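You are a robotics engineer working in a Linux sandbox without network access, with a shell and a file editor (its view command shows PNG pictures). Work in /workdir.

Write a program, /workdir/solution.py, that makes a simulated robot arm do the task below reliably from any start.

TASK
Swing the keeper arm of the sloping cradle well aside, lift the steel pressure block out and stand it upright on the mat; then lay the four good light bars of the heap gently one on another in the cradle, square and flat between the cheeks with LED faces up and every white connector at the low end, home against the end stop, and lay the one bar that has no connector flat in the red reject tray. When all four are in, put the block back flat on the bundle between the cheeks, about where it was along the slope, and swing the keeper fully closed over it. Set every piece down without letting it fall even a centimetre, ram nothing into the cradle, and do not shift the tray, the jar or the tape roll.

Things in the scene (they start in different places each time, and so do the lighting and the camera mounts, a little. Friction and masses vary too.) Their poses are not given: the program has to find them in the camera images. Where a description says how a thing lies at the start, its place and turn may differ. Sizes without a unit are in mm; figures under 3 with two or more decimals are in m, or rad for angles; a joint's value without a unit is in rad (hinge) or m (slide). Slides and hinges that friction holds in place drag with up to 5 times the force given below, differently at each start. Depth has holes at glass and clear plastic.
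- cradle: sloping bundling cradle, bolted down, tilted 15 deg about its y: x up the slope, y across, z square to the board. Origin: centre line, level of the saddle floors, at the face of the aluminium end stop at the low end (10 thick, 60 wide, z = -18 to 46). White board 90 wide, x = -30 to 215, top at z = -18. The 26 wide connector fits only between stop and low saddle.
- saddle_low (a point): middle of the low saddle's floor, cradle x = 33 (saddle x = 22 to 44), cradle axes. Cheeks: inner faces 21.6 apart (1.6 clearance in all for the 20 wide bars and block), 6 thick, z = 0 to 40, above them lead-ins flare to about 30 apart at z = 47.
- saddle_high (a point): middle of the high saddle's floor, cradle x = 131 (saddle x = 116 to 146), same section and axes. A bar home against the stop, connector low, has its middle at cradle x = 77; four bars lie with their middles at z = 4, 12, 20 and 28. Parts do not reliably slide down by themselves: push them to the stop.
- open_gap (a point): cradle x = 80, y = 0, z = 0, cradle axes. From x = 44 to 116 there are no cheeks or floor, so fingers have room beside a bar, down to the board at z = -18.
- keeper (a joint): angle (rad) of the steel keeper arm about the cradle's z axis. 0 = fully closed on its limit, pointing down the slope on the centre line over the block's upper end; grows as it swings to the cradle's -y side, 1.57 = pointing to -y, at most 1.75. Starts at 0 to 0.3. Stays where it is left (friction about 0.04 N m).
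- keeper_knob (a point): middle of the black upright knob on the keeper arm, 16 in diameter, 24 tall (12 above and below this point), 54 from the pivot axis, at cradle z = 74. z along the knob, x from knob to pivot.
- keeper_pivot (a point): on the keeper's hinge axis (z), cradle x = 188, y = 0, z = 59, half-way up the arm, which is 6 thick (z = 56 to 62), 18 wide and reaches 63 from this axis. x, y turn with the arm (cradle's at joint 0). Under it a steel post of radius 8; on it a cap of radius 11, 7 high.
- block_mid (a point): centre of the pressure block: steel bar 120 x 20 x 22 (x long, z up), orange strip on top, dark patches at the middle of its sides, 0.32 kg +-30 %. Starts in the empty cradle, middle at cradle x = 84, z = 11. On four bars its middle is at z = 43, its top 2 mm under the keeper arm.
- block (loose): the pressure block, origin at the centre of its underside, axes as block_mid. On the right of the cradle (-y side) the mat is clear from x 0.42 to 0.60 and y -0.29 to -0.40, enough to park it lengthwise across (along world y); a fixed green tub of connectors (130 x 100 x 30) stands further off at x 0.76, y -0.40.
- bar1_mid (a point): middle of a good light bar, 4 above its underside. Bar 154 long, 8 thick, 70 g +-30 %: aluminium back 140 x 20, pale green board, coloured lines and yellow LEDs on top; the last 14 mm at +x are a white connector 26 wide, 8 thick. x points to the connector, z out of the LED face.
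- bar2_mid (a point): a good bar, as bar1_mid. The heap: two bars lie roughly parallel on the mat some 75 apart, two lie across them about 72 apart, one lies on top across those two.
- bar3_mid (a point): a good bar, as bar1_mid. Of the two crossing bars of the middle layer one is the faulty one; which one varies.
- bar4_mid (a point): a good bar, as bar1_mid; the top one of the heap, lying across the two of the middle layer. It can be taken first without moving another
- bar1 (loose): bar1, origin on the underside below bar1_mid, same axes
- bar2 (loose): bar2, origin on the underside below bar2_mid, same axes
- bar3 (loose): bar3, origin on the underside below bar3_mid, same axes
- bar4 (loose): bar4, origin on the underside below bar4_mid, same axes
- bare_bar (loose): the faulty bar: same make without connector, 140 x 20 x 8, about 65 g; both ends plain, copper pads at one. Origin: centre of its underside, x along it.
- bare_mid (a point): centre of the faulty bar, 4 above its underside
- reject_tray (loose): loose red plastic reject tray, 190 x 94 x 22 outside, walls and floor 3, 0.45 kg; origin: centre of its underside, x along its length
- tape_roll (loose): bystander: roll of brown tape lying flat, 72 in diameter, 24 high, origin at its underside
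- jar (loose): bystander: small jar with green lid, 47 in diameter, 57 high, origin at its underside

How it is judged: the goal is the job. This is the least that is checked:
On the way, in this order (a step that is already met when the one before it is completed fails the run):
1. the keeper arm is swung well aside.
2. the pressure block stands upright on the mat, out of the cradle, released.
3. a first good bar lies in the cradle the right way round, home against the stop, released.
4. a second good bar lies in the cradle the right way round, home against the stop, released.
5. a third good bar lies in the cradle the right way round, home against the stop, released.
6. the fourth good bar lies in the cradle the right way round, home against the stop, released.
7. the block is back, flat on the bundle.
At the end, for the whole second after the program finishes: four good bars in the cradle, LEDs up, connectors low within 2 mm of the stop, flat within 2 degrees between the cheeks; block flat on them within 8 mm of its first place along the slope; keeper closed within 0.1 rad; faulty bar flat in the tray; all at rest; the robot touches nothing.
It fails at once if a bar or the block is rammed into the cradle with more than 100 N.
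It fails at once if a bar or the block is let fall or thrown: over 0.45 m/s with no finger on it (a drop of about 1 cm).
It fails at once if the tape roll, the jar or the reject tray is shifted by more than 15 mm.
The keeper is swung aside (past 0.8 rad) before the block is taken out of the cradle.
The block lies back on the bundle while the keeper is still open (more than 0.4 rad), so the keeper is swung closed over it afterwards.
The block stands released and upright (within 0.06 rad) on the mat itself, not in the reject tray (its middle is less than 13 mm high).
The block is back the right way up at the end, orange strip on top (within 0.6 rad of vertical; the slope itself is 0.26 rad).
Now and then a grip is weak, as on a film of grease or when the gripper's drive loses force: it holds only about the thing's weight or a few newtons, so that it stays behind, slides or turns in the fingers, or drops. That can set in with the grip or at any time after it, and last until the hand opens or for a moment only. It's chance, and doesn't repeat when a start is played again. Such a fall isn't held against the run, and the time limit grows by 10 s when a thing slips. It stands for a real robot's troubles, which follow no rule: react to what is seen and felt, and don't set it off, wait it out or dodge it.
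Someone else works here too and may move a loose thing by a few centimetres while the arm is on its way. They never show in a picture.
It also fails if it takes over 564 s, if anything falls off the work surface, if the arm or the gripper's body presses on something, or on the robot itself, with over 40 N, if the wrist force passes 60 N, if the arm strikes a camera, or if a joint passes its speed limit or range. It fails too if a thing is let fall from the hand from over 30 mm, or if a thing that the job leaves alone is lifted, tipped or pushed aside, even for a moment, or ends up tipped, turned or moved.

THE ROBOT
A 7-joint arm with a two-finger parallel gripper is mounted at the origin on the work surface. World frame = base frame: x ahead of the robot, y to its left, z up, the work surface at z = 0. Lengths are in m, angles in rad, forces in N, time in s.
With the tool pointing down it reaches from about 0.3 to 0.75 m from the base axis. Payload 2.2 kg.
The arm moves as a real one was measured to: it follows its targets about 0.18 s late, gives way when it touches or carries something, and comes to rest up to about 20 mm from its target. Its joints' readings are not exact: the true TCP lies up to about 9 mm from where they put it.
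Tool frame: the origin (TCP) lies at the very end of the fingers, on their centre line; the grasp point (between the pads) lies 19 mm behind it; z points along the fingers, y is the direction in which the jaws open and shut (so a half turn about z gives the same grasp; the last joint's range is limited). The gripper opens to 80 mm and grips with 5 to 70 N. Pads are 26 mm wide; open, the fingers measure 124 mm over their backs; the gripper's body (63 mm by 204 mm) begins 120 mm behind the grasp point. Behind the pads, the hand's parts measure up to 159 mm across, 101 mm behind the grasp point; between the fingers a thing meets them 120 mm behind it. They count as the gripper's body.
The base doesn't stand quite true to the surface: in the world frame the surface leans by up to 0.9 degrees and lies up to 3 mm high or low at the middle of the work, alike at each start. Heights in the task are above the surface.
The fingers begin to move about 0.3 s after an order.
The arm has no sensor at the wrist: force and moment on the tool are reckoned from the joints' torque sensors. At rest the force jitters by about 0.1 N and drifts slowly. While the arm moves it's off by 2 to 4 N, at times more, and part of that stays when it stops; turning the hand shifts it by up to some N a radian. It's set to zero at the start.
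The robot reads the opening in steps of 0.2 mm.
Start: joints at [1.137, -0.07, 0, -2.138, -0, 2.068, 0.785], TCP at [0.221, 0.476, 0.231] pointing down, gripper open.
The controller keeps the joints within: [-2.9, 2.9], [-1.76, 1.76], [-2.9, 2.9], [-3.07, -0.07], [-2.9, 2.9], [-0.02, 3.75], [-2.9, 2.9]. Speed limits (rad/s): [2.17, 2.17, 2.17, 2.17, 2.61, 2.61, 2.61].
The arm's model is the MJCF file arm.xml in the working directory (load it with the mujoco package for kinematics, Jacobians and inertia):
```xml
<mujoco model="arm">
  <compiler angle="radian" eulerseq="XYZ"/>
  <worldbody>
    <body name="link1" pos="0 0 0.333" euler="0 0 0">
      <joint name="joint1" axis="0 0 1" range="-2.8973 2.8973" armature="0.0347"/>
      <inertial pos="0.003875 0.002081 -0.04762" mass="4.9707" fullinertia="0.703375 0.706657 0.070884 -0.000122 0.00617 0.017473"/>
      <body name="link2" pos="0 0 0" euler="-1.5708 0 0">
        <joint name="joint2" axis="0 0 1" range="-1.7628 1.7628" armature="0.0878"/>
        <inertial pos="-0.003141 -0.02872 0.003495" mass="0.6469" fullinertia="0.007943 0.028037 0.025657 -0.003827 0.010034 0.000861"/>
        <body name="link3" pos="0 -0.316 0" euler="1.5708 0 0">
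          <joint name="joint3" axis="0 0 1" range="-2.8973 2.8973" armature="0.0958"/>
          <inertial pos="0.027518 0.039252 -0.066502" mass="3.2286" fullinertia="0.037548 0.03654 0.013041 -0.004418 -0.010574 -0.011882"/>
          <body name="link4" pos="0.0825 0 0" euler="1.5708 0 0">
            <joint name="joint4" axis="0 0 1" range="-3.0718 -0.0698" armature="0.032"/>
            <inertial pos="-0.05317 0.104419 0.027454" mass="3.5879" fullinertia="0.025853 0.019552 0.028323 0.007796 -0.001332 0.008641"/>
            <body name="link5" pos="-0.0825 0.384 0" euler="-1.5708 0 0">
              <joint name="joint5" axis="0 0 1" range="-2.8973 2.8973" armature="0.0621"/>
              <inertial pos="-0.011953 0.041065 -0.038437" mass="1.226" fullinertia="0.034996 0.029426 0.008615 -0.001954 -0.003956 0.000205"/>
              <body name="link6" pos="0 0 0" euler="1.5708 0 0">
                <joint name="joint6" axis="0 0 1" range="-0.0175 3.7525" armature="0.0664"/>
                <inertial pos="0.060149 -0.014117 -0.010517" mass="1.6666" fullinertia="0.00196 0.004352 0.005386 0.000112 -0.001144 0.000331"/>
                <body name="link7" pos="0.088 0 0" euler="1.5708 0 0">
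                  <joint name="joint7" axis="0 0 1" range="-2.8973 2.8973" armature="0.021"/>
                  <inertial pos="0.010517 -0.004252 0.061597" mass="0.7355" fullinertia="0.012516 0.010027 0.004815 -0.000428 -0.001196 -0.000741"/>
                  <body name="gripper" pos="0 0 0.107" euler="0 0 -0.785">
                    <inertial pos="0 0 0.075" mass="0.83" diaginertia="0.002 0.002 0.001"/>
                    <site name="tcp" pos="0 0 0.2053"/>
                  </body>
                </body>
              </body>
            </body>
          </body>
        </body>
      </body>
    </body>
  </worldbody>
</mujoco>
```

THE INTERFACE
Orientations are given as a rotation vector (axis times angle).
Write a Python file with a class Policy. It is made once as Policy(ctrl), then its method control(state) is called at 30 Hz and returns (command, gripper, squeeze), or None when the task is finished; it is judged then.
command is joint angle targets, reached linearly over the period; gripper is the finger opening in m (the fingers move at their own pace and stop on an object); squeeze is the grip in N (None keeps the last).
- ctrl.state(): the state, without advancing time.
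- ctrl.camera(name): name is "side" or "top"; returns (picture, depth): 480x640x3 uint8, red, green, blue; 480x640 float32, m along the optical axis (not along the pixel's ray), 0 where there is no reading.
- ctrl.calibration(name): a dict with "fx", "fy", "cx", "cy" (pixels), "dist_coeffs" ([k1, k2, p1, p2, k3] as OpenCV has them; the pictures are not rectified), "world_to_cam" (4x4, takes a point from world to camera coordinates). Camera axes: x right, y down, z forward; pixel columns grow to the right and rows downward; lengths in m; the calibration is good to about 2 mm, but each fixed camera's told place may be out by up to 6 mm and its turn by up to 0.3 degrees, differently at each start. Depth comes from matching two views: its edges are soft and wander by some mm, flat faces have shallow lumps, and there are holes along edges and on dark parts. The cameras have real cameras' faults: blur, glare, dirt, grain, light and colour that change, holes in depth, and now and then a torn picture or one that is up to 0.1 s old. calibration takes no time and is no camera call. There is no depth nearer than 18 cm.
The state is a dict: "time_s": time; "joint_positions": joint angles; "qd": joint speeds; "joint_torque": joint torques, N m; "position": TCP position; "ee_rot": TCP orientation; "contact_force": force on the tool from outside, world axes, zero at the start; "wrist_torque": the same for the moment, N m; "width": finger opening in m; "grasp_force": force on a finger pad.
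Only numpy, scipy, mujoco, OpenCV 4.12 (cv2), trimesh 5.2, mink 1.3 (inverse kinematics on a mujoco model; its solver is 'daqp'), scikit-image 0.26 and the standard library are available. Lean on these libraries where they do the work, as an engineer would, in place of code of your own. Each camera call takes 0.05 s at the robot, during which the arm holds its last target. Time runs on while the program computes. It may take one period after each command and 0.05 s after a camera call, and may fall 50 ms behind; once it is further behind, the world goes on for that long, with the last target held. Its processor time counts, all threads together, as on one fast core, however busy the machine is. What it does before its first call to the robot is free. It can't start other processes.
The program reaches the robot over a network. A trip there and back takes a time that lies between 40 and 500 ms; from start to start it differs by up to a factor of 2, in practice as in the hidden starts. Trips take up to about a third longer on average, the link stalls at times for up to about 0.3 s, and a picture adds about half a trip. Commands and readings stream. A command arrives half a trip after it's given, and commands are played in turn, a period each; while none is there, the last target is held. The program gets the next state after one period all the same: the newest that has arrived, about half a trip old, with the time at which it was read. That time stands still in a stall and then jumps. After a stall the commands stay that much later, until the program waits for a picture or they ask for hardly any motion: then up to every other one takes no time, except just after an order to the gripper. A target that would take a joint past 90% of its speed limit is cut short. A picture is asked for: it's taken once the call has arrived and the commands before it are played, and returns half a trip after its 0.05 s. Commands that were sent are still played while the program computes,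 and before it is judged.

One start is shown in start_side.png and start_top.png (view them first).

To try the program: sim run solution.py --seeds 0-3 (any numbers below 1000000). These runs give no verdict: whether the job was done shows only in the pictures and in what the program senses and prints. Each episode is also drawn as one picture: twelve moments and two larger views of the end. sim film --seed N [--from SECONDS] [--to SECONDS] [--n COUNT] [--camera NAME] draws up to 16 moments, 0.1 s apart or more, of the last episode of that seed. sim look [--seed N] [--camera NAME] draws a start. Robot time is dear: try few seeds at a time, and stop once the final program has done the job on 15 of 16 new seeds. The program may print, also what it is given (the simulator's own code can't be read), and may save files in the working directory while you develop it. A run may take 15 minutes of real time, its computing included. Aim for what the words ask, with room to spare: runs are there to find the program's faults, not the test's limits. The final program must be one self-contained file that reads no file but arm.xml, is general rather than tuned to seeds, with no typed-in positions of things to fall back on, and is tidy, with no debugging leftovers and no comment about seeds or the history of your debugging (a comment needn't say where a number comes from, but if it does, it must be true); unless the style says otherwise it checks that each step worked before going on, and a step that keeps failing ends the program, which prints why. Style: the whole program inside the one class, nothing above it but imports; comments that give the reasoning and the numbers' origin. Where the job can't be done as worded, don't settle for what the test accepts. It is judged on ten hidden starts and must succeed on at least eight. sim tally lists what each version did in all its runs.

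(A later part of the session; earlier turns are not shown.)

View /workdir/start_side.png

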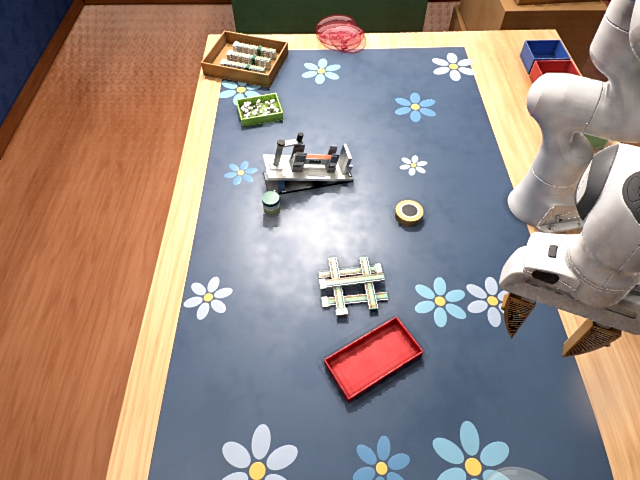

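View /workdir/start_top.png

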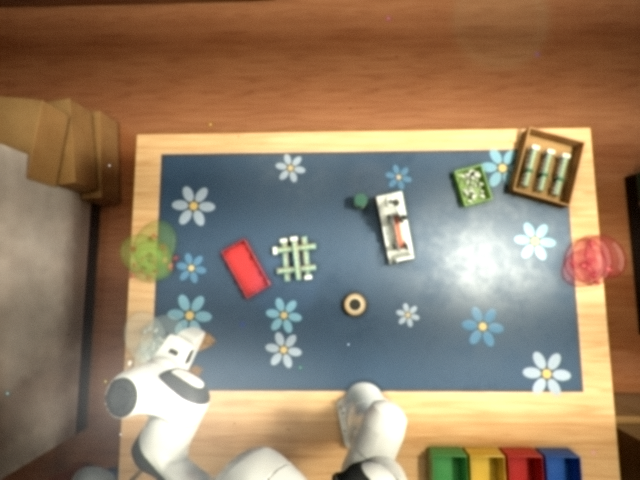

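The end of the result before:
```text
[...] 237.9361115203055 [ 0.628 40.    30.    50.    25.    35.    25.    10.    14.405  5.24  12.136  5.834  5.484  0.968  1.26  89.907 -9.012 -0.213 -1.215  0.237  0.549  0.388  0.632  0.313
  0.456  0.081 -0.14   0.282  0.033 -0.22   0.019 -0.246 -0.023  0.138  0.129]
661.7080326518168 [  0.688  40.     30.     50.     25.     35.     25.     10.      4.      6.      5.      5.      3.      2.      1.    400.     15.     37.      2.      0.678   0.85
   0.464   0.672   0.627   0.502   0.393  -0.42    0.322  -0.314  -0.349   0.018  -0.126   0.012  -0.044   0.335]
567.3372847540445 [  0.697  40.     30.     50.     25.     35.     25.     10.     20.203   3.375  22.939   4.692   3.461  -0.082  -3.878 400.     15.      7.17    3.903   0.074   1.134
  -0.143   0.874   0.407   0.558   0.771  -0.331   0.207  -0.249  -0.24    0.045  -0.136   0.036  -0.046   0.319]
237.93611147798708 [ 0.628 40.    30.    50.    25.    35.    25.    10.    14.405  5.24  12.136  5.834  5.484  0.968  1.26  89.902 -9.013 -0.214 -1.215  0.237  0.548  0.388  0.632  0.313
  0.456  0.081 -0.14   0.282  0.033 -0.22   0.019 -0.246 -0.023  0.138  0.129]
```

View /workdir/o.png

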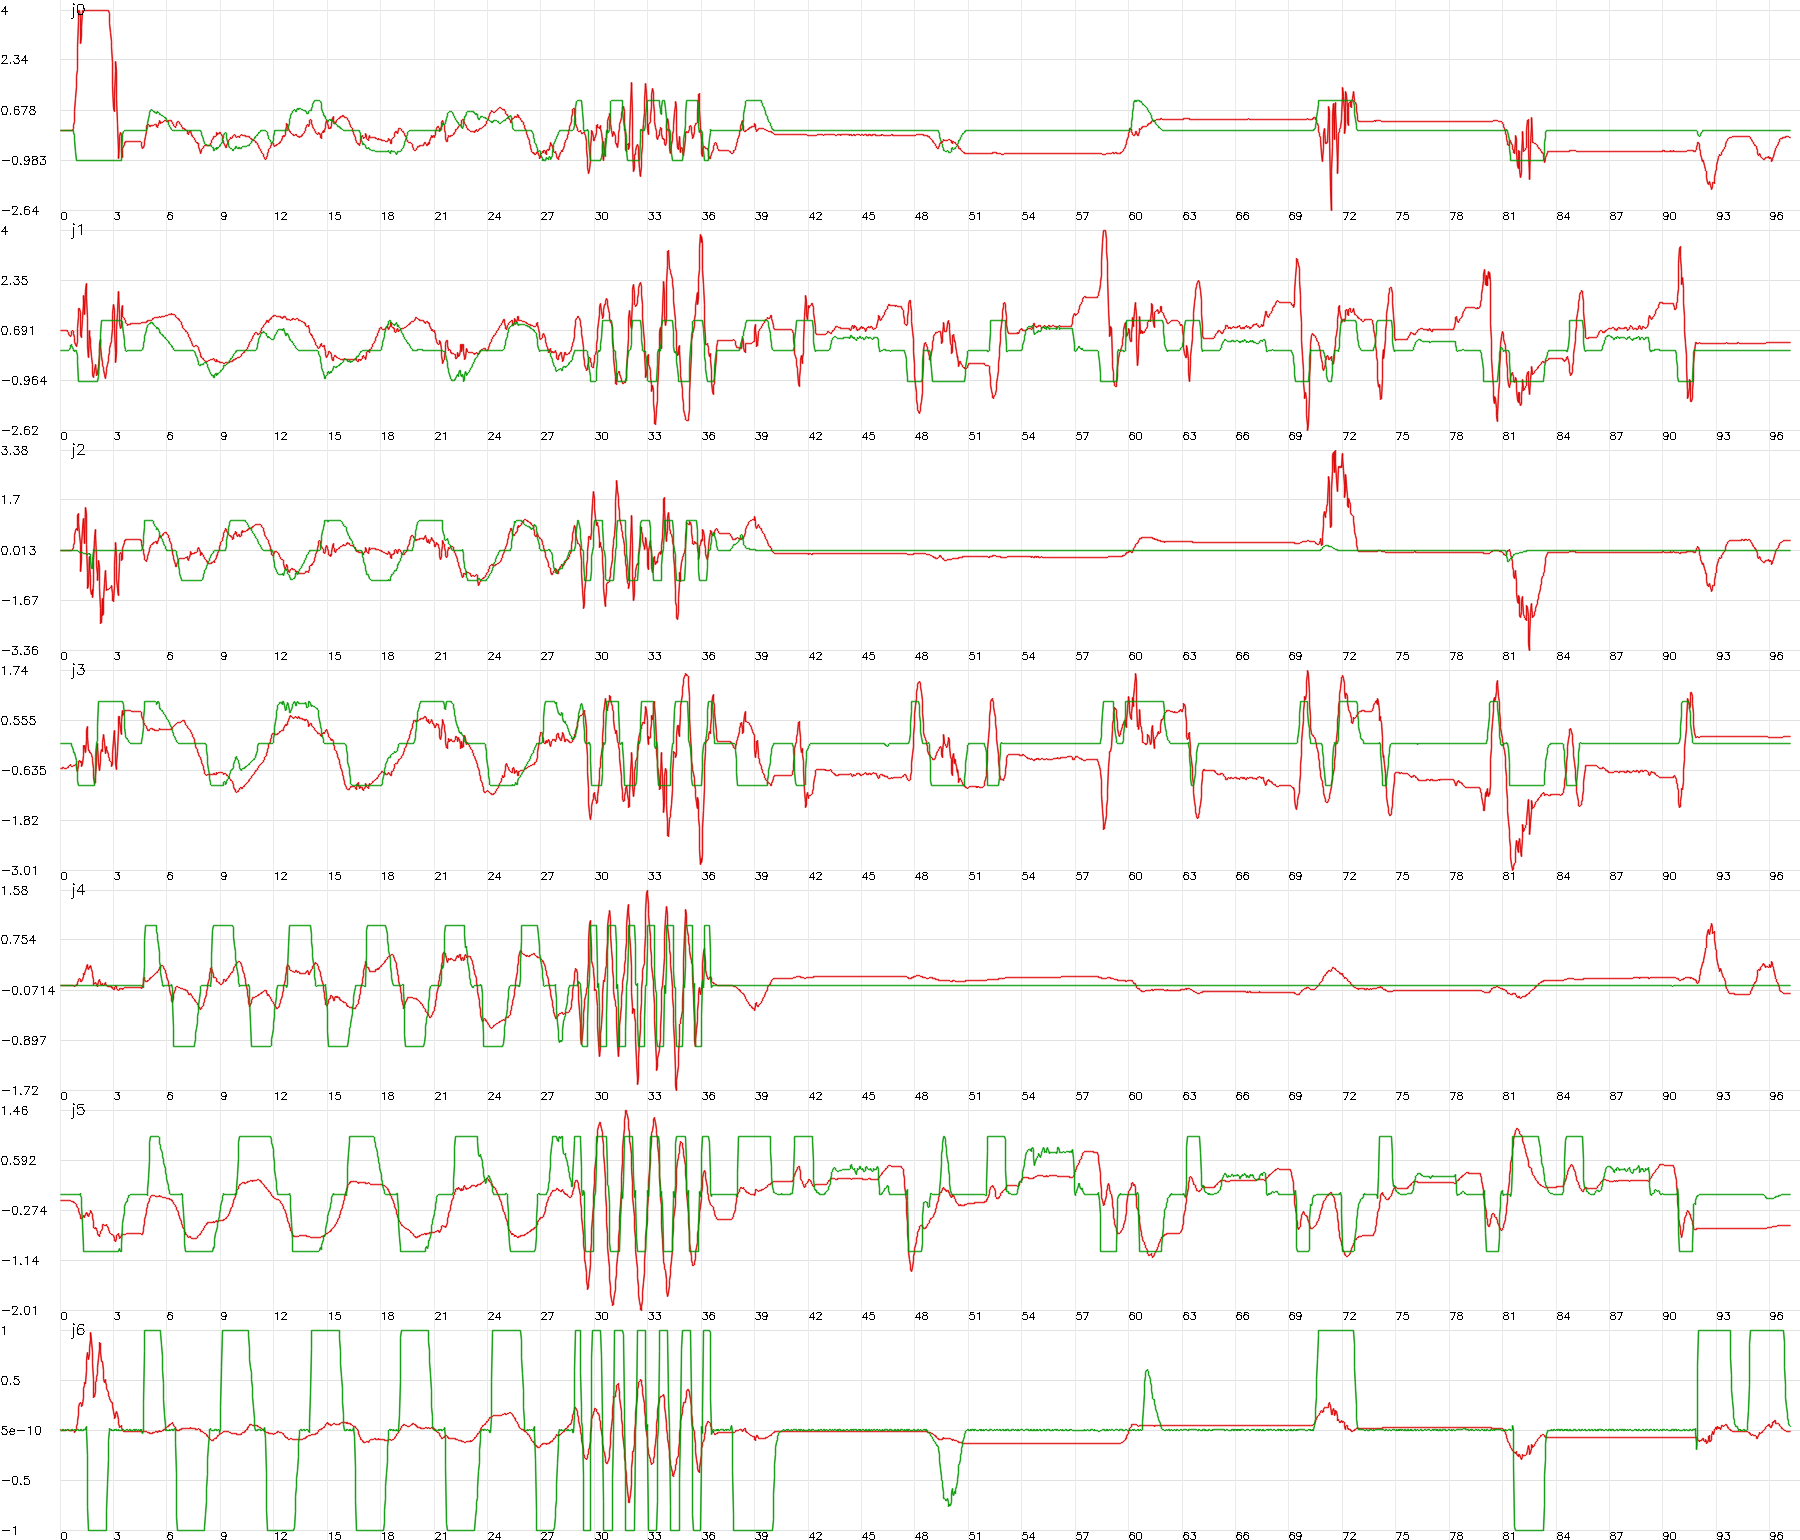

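```bash
cd /workdir; which gcc cc g++; cat > idf.py <<'E'
import os; os.environ['OMP_NUM_THREADS']='1'; os.environ['OPENBLAS_NUM_THREADS']='1'
from v import *
import mujoco
from multiprocessing import Pool
np.set_printoptions(precision=3,suppress=True,linewidth=170)
from scipy.optimize import least_squares
from scipy.ndimage import median_filter
log,pics,cs,ct=pickle.load(open('data/ex2.pkl','rb'))
g=lambda k:np.array([l[k] for l in log]); t=g('time_s'); tt=np.arange(len(t))/30
m=mujoco.MjModel.from_xml_path('arm.xml'); d=mujoco.MjData(m); m.opt.gravity[:]=0; dt=m.opt.timestep=1/240
m.dof_solimp[:]=[.999,.9999,.001,.5,2]; m.dof_solref[:]=[2*dt,1]
q=g('joint_positions'); qc=g('q'); i0,i1=140,1215; tc=tt+np.median((t-tt)[i0:i1]); arm0=m.dof_armature.copy()
ts=np.arange(t[i0],t[i1],dt); kn=np.linspace(ts[0],ts[-1],13); gid=m.body('gripper').id
def sim(x):
    dl=np.interp(ts,kn,x[42:]); C=np.array([np.interp(ts-dl,tc,qc[:,j]) for j in range(7)]).T
    mujoco.mj_resetData(m,d); d.qpos[:]=q[i0]; m.dof_frictionloss[:]=abs(x[19:26]); m.dof_damping[:]=abs(x[8:15]); m.dof_armature[:]=arm0+abs(x[35:42])
    Kx=np.r_[[x[15]]*3,[x[16]]*3]; Dx=np.r_[[x[17]]*3,[x[18]]*3]; J=np.zeros((6,7)); out=np.zeros((len(ts),7)); Kq=x[1:8]; b=x[26:33]
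    for k in range(len(ts)):
        mujoco.mj_step1(m,d); mujoco.mj_jac(m,d,J[:3],J[3:],d.xpos[gid]+x[33]*(d.site_xpos[0]-d.xpos[gid]),gid); e=C[k]-d.qpos
        d.qfrc_applied[:]=Kq*e+J.T@(Kx*(J@e)-Dx*(J@d.qvel))-b-x[34]*9.81*J[2]+d.qfrc_bias*x[0]; out[k]=d.qpos; mujoco.mj_step2(m,d)
    return np.array([np.interp(t[i0:i1],ts,out[:,j]) for j in range(7)]).T
x0=np.r_[1,40,30,50,25,35,25,10,4,6,5,5,3,2,1,400,15,37,2,np.ones(7)*.6,np.zeros(7),0,0.2,np.ones(7)*.1,np.ones(13)*.47]
sc=np.r_[1,[30]*7,[4]*7,400,15,37,2,[.5]*7,[.5]*7,1,.2,[.2]*7,[.1]*13]
def f(x): return np.r_[((sim(x)-q[i0:i1])*1000).ravel(),(x-x0)/sc*8]
if __name__=='__main__':
    P=Pool(4)
    def jac(x):
        r=P.map(f,[x]+[x+np.eye(len(x))[i]*sc[i]*.01 for i in range(len(x))]); return ((np.array(r[1:])-r[0])/(sc[:,None]*.01)).T
    r=least_squares(f,x0,jac,x_scale=sc,max_nfev=25,loss='soft_l1',f_scale=2); x=r.x; np.save('data/idx.npy',x)
    for n,s in (('Kq',slice(1,8)),('Kd',slice(8,15)),('x',slice(15,19)),('fr',slice(19,26)),('b',slice(26,33)),('pt,m',slice(33,35)),('arm',slice(35,42)),('dl',slice(42,None))): print(n,x[s])
    S=sim(x); print((S-q[i0:i1]).std(0)*1000)
    plot(t[i0:i1],[('j%d'%j,np.clip(np.c_[S[:,j]-qc[i0-18:i1-18,j],q[i0:i1,j]-qc[i0-18:i1-18,j]],-.05,.05)) for j in range(7)])
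E
time python idf.py
```

View /workdir/o.png

```text
Kq [35.851 27.847 50.596 24.542 32.748 23.33   8.717]
Kd [4.301 5.936 6.699 5.526 3.076 2.125 0.834]
x [381.827  13.489  38.347   1.978]
fr [0.719 1.106 0.655 0.943 0.772 0.529 0.456]
b [-0.331  0.022 -0.201  0.06  -0.009 -0.111  0.032]
pt,m [-0.011  0.248]
arm [0.05  0.077 0.092 0.055 0.05  0.028 0.031]
dl [0.558 0.559 0.559 0.561 0.563 0.55  0.66  0.694 0.709 0.705 0.718 0.558 0.524]
[0.835 1.206 1.326 1.389 1.798 1.903 2.685]
which: no gcc in (/usr/local/sbin:/usr/local/bin:/usr/sbin:/usr/bin:/sbin:/bin)
which: no cc in (/usr/local/sbin:/usr/local/bin:/usr/sbin:/usr/bin:/sbin:/bin)
which: no g++ in (/usr/local/sbin:/usr/local/bin:/usr/sbin:/usr/bin:/sbin:/bin)

real	2m35.544s
user	8m34.721s
sys	0m0.530s
```

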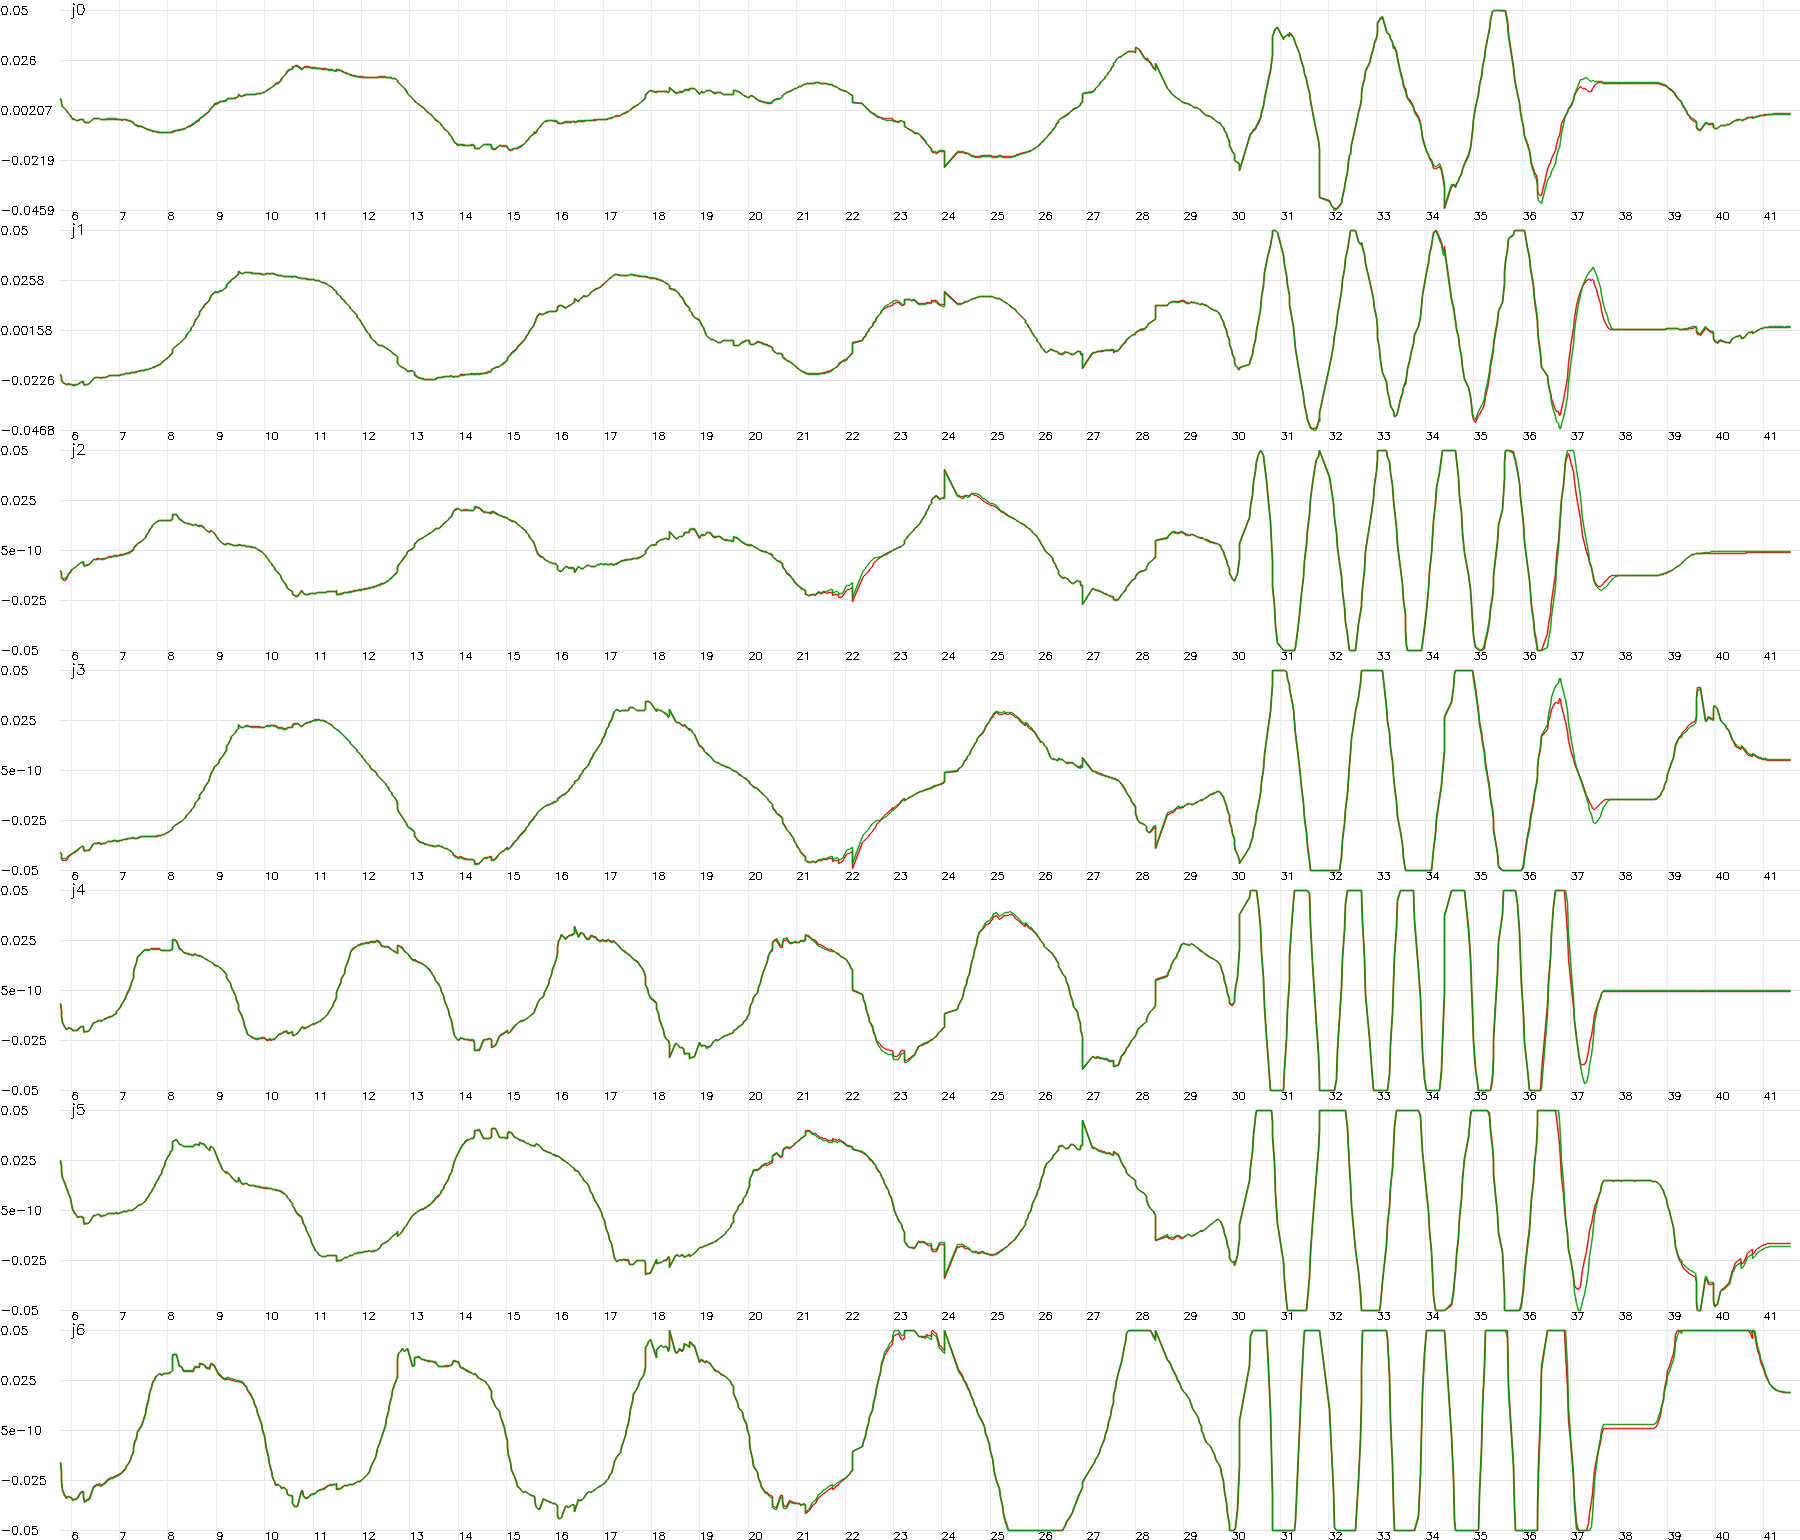

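```bash
cd /workdir; cat > a.py <<'E'
from v import *
rows=[]; rows2=[]
for k,(u,v),(u2,v2) in ((0,(363,265),(305,180)),(1,(296,227),(295,155)),(2,(327,262),(303,143)),(3,(281,248),(352,128))):
    d=load(k); im=d['side'][0][0][...,::-1]; f=im.astype(np.float32); B,G,R=f[...,0],f[...,1],f[...,2]
    gr=lambda a,lo,hi:cv2.cvtColor(np.clip((a-lo)/(hi-lo)*255,0,255).astype(np.uint8),cv2.COLOR_GRAY2BGR)
    sl=(slice(v-36,v+36),slice(u-40,u+40))
    rows.append(np.hstack([up(a[sl],6) for a in (im,gr(G-B,-40,60),gr(f.min(2),80,255),gr(R,50,255))]))
    sl=(slice(v2-40,v2+36),slice(u2-55,u2+55)); rows2.append(up(im[sl],9))
cv2.imwrite('o.png',np.vstack(rows)); cv2.imwrite('o2.png',np.vstack([np.hstack(rows2[:2]),np.hstack(rows2[2:])]))
E
python a.py
```

View /workdir/o.png

View /workdir/o2.png

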